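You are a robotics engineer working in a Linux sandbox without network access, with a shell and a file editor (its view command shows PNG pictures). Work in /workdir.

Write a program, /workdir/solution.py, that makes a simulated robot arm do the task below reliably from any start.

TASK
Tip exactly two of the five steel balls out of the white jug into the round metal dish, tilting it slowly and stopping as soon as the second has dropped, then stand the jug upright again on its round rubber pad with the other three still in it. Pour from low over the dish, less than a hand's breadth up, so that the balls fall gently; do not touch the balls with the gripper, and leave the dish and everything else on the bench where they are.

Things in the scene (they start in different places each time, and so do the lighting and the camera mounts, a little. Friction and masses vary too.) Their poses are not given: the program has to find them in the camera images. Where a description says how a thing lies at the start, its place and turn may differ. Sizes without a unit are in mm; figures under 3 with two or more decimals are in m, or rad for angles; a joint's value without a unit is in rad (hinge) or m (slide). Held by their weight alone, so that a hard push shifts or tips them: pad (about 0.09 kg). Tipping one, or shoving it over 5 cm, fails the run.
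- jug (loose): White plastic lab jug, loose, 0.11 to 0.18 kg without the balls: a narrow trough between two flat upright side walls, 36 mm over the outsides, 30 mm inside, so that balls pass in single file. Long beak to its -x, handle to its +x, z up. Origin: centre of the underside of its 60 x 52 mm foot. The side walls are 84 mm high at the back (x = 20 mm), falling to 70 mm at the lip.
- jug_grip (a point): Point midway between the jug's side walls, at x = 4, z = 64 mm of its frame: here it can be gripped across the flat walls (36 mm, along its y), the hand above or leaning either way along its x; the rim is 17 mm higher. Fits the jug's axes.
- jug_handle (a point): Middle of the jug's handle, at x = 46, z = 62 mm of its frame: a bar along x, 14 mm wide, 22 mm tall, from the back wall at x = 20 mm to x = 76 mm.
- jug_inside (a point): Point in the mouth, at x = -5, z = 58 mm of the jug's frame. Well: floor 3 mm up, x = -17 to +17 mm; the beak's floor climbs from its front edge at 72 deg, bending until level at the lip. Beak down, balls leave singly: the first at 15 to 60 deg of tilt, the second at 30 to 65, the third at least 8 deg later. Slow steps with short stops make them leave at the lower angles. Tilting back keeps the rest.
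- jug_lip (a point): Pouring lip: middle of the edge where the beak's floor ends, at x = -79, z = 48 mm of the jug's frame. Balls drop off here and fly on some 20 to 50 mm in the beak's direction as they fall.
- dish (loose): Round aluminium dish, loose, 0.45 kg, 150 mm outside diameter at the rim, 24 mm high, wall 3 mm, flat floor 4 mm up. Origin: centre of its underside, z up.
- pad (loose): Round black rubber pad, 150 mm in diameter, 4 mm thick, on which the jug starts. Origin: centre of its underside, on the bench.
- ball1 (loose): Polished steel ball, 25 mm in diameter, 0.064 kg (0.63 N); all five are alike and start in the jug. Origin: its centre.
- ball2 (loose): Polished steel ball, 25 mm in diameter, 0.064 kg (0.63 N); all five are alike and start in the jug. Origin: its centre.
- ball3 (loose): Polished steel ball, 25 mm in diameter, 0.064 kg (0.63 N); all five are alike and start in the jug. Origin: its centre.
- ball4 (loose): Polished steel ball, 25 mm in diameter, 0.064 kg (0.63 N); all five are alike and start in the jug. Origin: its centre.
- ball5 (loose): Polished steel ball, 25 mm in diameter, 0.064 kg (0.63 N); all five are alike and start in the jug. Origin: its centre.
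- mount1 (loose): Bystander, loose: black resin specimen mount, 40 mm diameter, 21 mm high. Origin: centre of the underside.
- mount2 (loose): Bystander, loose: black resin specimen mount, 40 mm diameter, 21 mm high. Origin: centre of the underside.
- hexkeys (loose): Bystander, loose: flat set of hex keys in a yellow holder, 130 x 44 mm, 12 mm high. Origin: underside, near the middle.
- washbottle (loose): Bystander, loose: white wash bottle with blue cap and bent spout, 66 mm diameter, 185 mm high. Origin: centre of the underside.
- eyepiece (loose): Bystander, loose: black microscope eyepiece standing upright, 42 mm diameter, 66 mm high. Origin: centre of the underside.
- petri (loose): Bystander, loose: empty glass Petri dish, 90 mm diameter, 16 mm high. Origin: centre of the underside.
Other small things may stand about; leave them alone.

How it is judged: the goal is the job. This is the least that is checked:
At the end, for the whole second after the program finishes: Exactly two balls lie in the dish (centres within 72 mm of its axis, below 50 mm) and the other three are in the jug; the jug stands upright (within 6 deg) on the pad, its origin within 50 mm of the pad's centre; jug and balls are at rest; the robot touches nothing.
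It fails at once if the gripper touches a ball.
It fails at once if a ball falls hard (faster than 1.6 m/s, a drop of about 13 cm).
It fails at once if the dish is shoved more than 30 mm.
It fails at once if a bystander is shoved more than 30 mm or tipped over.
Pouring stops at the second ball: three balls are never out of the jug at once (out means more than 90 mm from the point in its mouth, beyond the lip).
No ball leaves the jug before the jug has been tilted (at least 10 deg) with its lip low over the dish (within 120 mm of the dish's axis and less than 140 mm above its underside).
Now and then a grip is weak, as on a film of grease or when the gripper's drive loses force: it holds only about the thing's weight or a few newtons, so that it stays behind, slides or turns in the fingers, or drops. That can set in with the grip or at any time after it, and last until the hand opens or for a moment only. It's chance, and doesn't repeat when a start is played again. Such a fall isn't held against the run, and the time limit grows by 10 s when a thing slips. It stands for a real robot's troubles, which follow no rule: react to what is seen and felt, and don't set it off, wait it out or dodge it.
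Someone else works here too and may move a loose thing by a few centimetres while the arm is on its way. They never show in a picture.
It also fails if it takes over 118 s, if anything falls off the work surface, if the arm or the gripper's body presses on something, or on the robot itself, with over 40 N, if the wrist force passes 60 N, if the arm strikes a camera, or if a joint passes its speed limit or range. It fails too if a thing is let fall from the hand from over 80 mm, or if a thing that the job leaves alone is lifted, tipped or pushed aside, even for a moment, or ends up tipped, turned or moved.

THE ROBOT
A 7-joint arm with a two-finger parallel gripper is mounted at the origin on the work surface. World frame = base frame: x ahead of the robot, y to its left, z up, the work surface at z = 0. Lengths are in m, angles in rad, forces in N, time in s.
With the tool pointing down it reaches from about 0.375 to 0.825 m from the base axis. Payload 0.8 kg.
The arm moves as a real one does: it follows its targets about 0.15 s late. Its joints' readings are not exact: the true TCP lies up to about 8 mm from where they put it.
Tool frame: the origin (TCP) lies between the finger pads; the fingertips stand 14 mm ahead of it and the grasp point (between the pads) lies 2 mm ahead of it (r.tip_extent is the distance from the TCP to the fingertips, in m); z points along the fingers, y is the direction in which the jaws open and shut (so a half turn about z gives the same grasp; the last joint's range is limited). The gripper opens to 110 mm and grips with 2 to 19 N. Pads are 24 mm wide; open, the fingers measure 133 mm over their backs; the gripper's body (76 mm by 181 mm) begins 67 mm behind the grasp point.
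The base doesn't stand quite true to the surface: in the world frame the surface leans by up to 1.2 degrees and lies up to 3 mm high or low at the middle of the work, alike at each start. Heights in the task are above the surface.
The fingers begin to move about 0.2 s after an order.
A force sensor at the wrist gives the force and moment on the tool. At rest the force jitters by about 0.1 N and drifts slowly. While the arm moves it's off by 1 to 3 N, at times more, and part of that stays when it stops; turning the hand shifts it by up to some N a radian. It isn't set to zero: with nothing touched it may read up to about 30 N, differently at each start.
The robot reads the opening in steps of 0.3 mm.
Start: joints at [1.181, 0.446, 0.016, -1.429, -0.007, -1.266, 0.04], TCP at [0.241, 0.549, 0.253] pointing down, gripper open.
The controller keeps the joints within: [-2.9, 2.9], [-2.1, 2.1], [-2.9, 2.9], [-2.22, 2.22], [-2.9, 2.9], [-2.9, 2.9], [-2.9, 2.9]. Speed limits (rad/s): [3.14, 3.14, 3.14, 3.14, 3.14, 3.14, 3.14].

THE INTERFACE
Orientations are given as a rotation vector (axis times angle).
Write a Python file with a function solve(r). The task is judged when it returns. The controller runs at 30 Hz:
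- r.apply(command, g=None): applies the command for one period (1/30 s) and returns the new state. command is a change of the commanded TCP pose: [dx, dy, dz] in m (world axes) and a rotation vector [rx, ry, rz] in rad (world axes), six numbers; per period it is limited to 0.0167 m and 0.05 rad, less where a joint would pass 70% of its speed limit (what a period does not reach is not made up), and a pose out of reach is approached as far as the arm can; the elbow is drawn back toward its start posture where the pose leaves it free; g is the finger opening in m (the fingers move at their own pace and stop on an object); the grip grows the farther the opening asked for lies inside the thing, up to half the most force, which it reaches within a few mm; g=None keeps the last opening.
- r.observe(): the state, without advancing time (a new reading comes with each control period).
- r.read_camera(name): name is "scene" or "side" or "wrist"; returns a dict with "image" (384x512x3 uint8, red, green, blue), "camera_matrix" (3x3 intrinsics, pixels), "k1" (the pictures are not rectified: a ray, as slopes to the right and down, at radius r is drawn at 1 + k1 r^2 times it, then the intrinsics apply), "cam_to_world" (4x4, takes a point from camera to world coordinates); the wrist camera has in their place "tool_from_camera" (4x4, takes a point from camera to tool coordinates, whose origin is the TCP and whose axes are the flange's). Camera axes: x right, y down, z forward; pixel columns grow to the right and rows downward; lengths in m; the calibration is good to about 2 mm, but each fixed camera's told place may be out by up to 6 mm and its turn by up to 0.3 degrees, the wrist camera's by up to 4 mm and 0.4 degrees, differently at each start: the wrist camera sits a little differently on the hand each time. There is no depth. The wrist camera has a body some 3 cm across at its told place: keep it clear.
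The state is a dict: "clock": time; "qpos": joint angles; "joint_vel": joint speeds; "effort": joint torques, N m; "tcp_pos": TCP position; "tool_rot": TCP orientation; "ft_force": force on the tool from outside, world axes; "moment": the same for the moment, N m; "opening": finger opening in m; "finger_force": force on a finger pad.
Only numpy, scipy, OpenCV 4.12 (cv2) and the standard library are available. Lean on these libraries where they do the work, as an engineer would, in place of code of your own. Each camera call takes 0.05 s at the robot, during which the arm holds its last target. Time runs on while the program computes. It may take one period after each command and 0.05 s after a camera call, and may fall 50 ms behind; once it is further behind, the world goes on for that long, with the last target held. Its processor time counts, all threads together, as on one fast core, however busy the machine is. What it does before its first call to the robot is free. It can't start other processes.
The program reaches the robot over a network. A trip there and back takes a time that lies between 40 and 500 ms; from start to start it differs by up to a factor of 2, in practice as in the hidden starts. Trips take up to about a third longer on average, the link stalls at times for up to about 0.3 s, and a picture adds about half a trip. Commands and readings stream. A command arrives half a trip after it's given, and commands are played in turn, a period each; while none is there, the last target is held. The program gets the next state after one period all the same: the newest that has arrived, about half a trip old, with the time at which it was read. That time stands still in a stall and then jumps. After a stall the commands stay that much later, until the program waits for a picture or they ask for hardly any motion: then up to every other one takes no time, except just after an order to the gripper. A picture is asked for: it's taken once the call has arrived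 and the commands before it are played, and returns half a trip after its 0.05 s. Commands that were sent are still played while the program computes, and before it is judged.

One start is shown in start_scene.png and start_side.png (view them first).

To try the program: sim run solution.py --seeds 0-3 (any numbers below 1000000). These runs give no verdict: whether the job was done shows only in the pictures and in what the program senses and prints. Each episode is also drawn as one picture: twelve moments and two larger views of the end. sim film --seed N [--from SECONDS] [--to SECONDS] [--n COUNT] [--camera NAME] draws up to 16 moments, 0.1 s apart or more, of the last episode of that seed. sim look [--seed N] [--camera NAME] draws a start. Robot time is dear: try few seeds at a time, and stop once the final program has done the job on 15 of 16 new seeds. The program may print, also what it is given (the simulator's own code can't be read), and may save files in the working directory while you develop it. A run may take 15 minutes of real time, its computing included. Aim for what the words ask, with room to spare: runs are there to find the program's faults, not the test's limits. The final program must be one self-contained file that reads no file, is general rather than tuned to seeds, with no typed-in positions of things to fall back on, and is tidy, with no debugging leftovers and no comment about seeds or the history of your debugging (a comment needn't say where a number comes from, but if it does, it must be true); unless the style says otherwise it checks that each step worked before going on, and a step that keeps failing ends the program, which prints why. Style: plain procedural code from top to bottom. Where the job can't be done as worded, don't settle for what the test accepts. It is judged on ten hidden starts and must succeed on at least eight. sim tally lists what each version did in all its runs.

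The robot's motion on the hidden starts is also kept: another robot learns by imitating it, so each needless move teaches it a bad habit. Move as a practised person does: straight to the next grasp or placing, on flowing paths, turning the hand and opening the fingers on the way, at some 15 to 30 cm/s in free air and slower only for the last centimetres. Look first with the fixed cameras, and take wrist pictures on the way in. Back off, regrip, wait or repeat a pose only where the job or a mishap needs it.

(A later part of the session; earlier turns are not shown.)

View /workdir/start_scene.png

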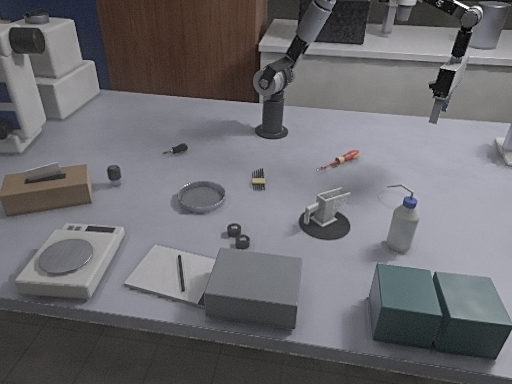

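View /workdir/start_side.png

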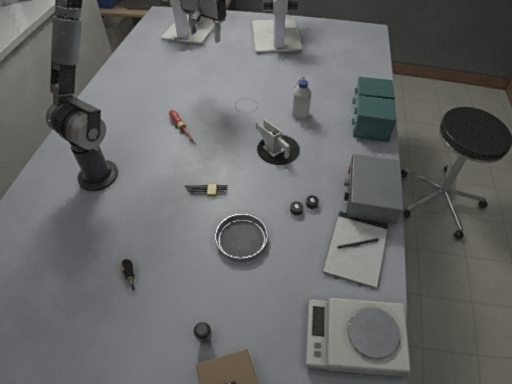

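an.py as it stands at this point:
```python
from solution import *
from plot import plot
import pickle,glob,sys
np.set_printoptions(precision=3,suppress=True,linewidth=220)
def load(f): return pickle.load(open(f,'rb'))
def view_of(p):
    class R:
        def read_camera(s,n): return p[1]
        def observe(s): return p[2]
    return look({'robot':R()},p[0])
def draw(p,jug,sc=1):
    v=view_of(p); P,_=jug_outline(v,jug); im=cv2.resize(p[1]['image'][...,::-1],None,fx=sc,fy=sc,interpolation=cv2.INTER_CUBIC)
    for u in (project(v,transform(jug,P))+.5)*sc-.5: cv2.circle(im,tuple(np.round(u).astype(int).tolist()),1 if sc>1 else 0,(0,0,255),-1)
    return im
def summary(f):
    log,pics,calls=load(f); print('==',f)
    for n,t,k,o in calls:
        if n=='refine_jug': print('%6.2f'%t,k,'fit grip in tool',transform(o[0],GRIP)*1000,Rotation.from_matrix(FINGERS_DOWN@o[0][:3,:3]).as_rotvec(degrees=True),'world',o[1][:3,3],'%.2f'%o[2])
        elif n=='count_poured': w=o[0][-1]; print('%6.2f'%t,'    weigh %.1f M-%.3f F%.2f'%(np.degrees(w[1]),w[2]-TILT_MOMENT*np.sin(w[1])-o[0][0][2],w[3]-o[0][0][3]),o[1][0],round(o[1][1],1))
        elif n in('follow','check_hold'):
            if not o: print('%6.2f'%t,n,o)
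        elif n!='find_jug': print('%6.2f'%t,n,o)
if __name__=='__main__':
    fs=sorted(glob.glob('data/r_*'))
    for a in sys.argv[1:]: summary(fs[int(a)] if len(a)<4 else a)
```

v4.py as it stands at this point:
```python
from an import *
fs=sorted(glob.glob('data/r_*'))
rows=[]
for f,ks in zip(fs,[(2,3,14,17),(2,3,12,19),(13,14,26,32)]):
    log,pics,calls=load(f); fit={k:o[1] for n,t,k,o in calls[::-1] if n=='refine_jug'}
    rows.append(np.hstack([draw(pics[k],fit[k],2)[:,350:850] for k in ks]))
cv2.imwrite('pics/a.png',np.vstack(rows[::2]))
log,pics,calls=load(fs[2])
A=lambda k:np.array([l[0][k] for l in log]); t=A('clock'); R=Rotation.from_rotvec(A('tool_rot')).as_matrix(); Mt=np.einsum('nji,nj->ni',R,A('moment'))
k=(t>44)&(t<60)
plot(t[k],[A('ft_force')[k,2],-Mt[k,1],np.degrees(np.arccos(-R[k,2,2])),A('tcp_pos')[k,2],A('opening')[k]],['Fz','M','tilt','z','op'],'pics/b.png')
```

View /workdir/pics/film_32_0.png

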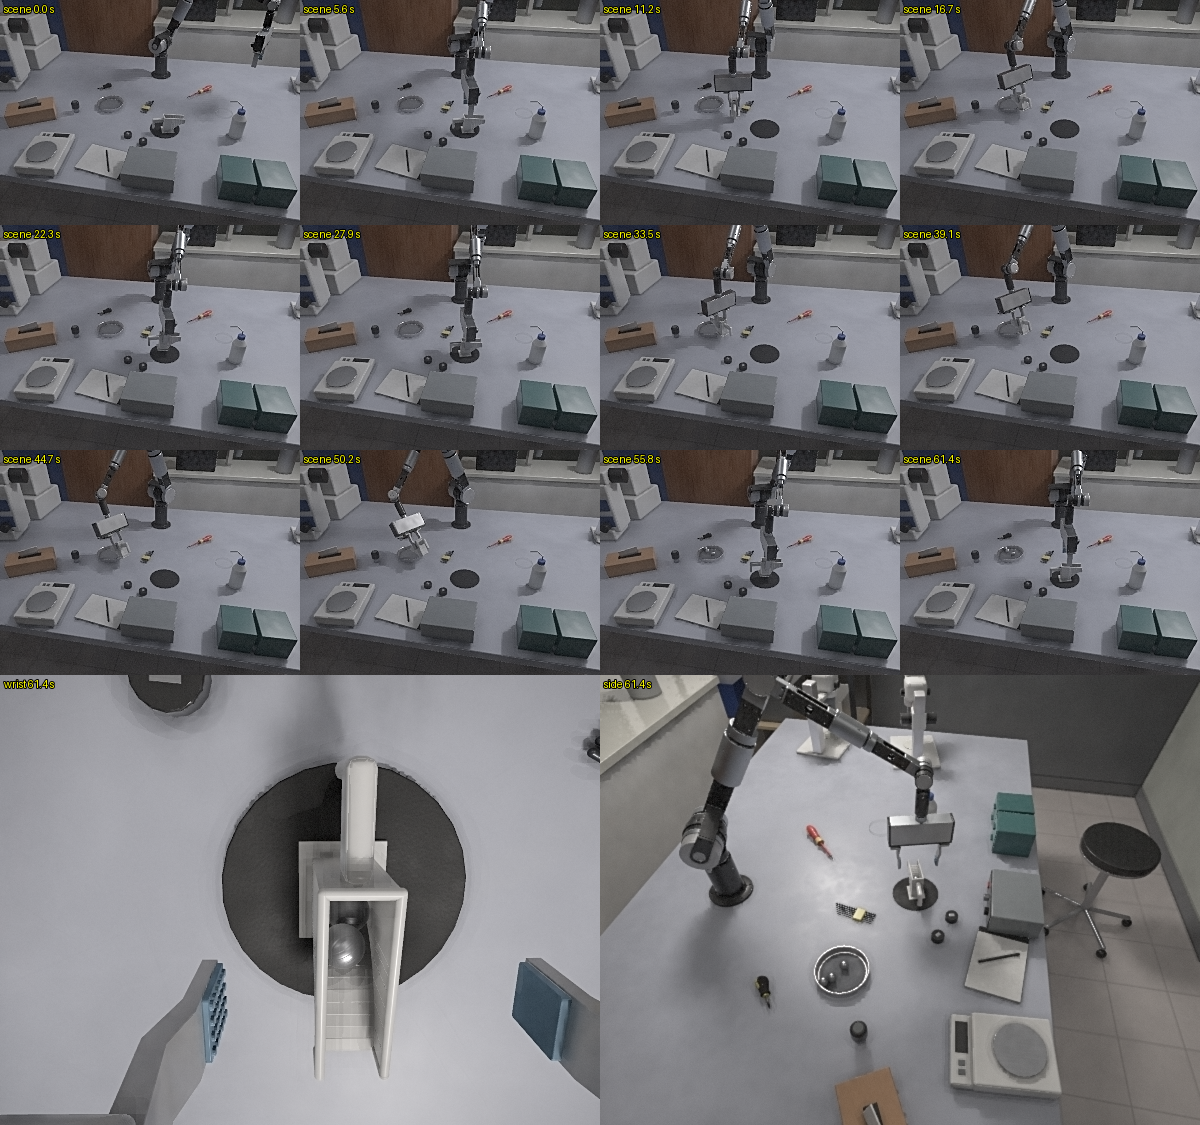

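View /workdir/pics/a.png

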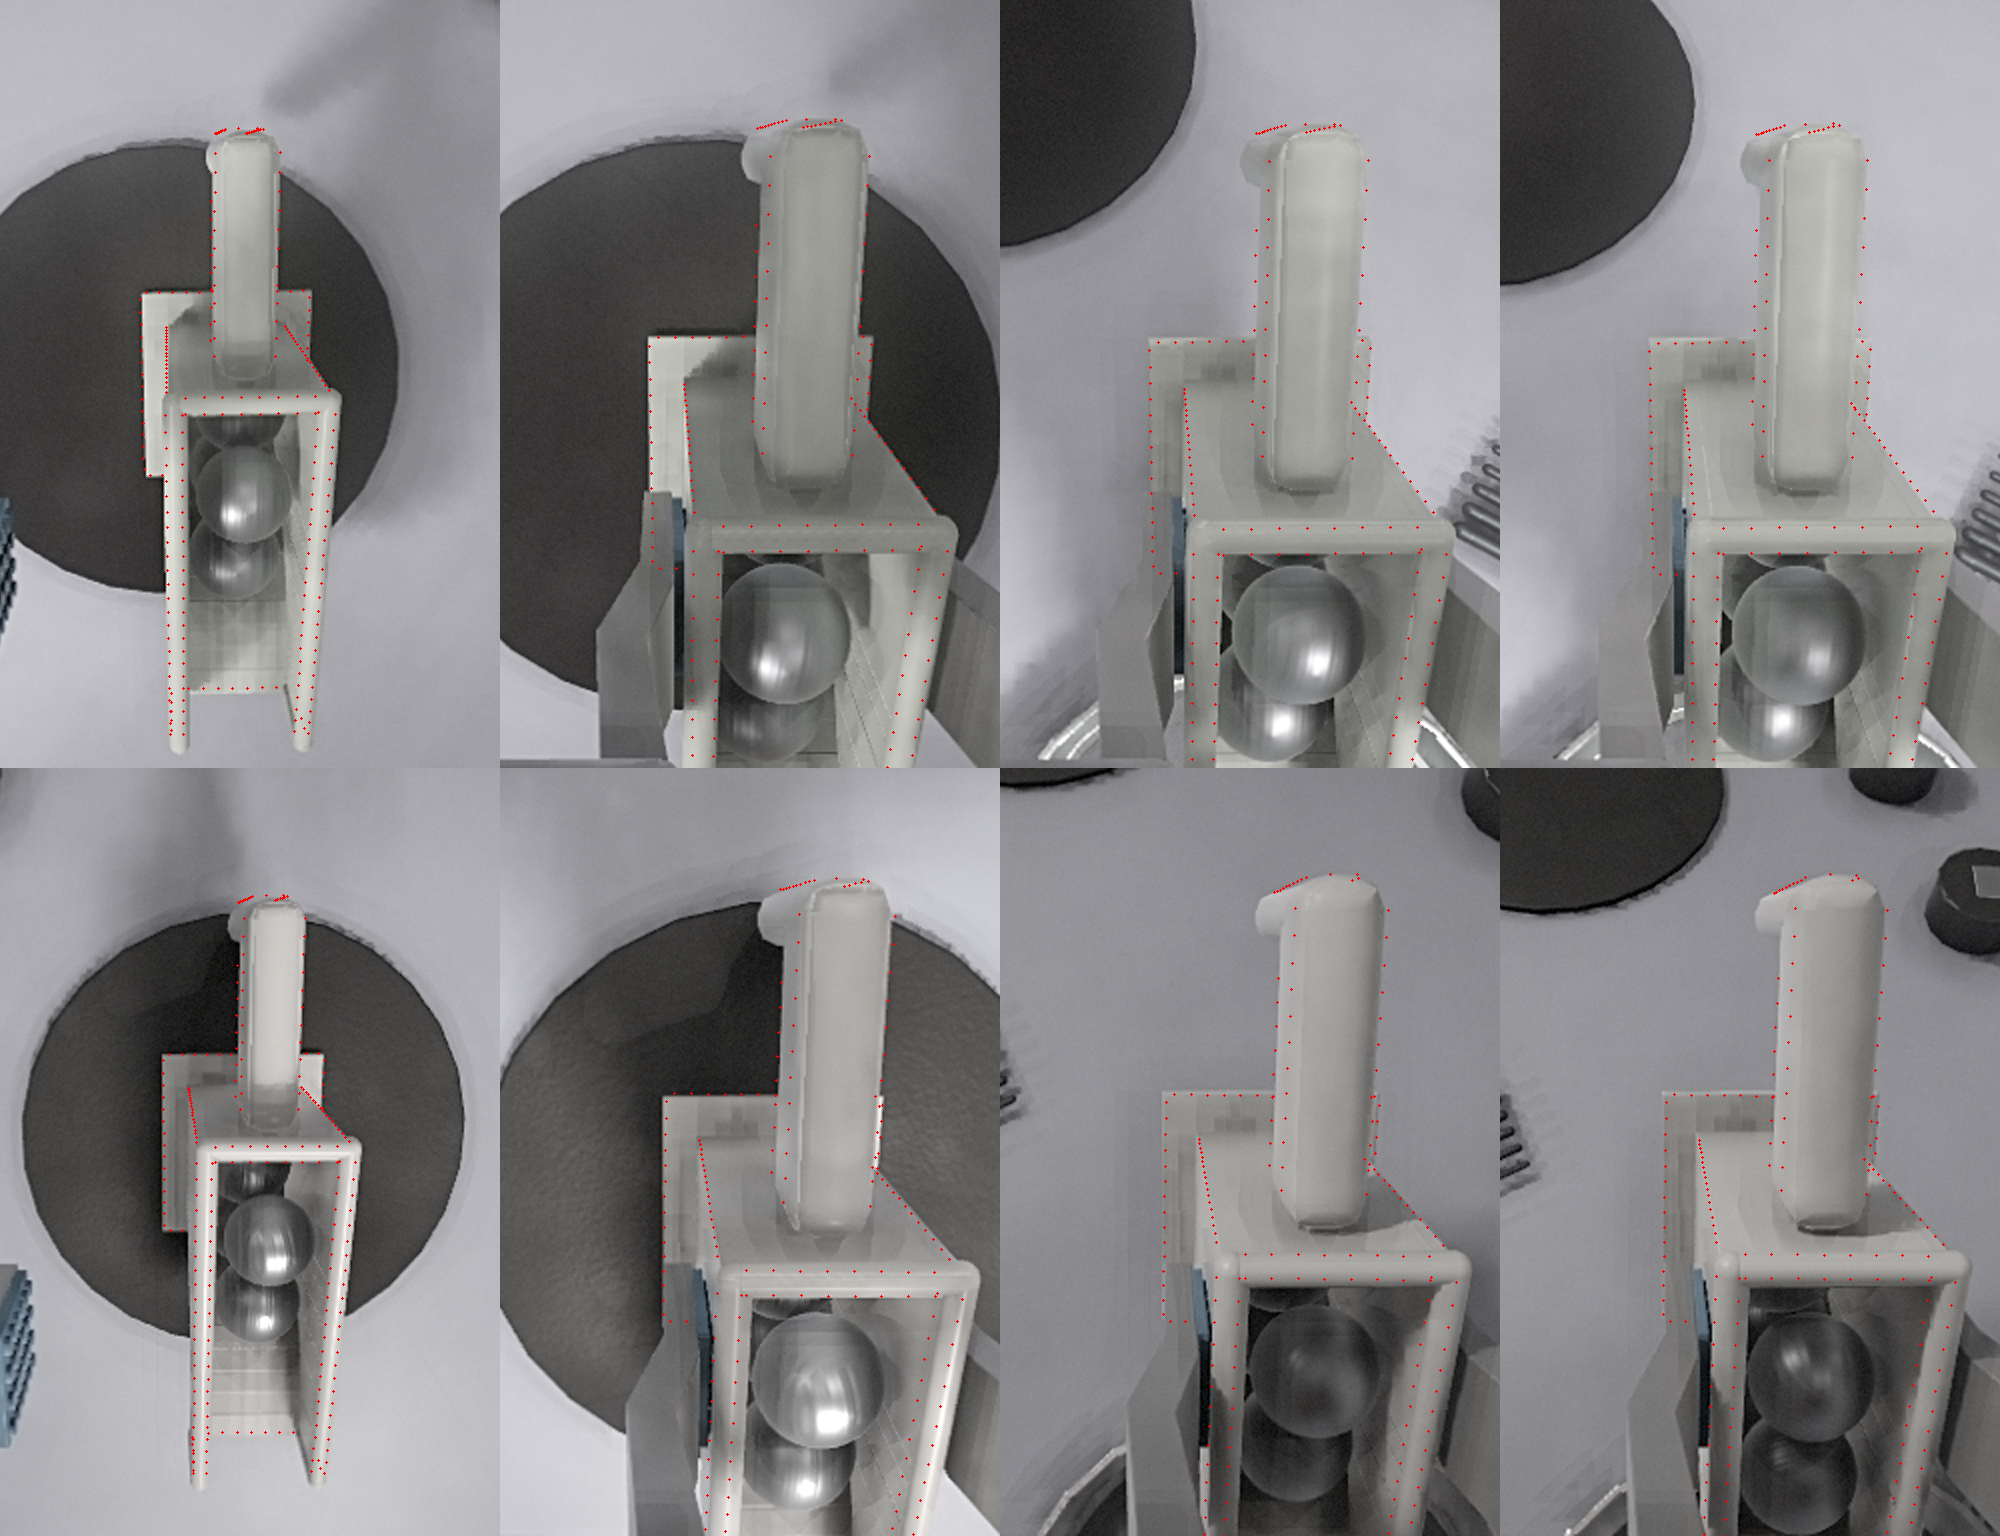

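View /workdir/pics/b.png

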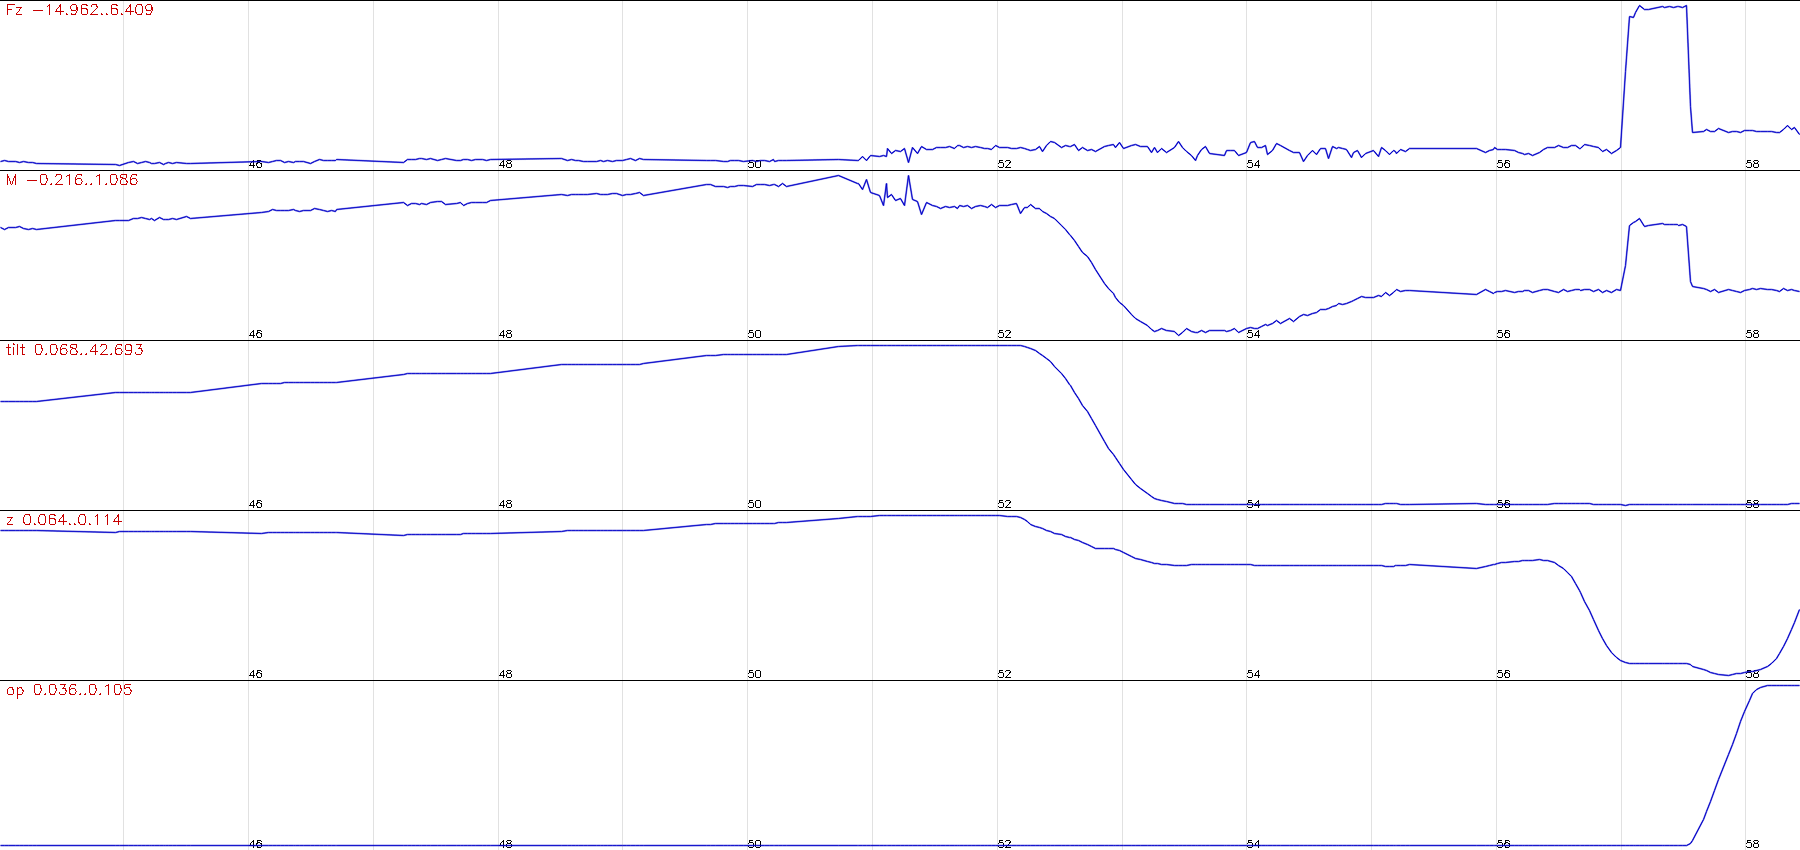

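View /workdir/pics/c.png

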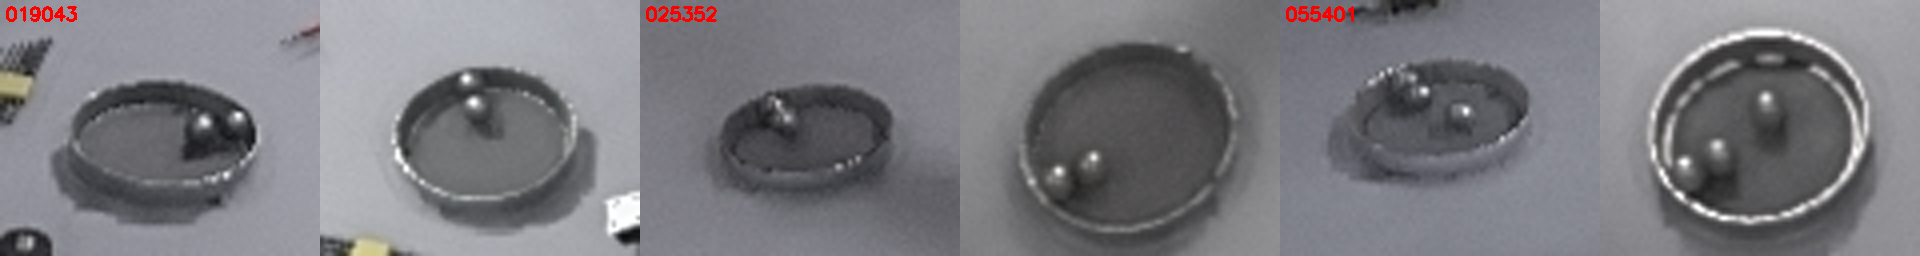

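```bash
cd /workdir; sim film --seed 0 --from 50.2 --to 51.7 --n 16 --camera wrist; cat > v5.py <<'E'
from an import *
fs=sorted(glob.glob('data/r_*'))
rows=[]
for a in sys.argv[1:]:
    log,pics,calls=load(fs[int(a)])
    W=[p for p in pics if p[0]=='wrist']; tl=[np.degrees(np.arccos(-tool_pose(p[2])[2,2])) for p in W]
    m=int(np.argmax(tl)); idx=[0]+list(range(max(1,m-9),m+1))+[len(W)-1]
    t=[]
    for i in idx:
        im=W[i][1]['image'][204:,250:410,::-1].copy(); im=np.clip(im*(140/im.mean()),0,255).astype(np.uint8); cv2.putText(im,'%.1f'%tl[i],(2,14),0,.5,(0,0,255),1); t.append(im)
    while len(t)<12: t.append(t[0]*0)
    rows.append(np.hstack(t))
cv2.imwrite('pics/a.png',np.vstack(rows))
E
python3 v5.py 0 1 2
```

View /workdir/pics/a.png

```text
picture: /workdir/pics/part_0_0.png
```

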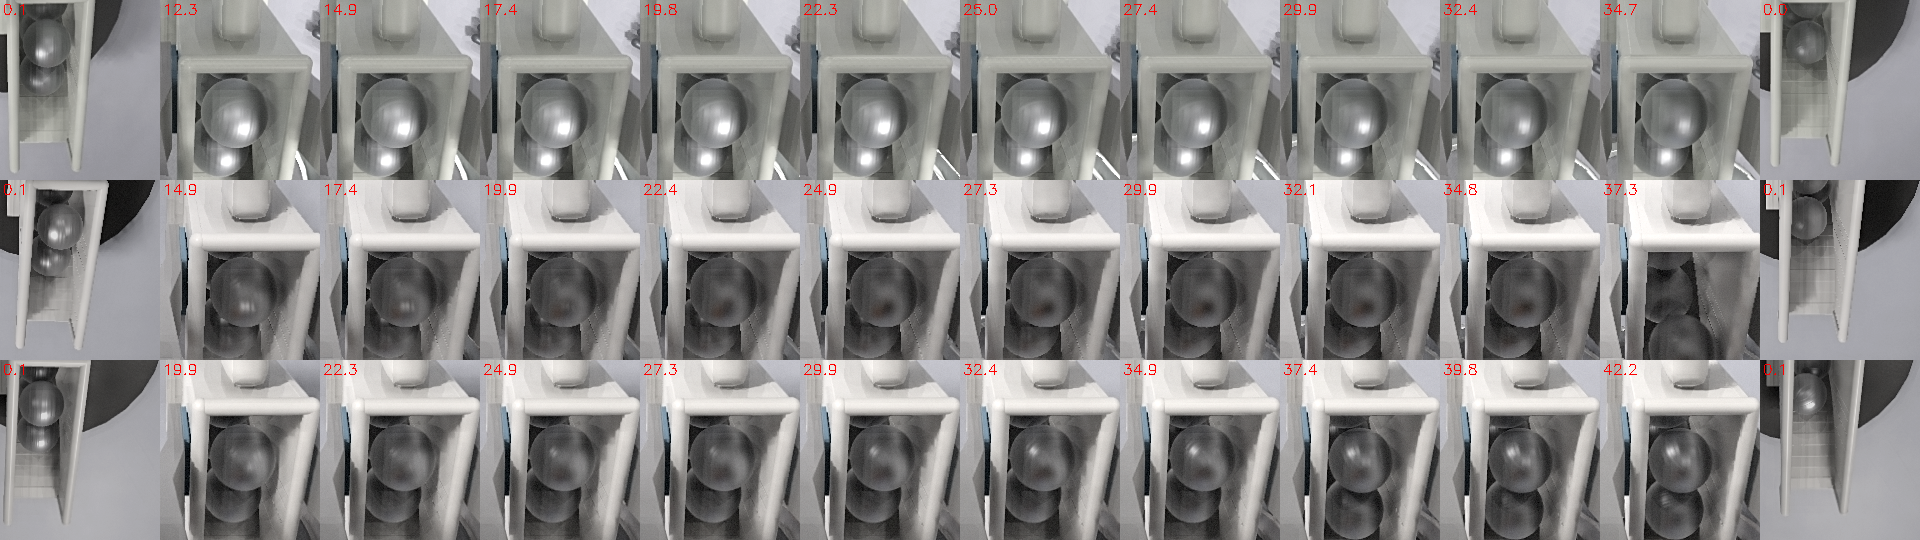

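View /workdir/pics/part_0_0.png

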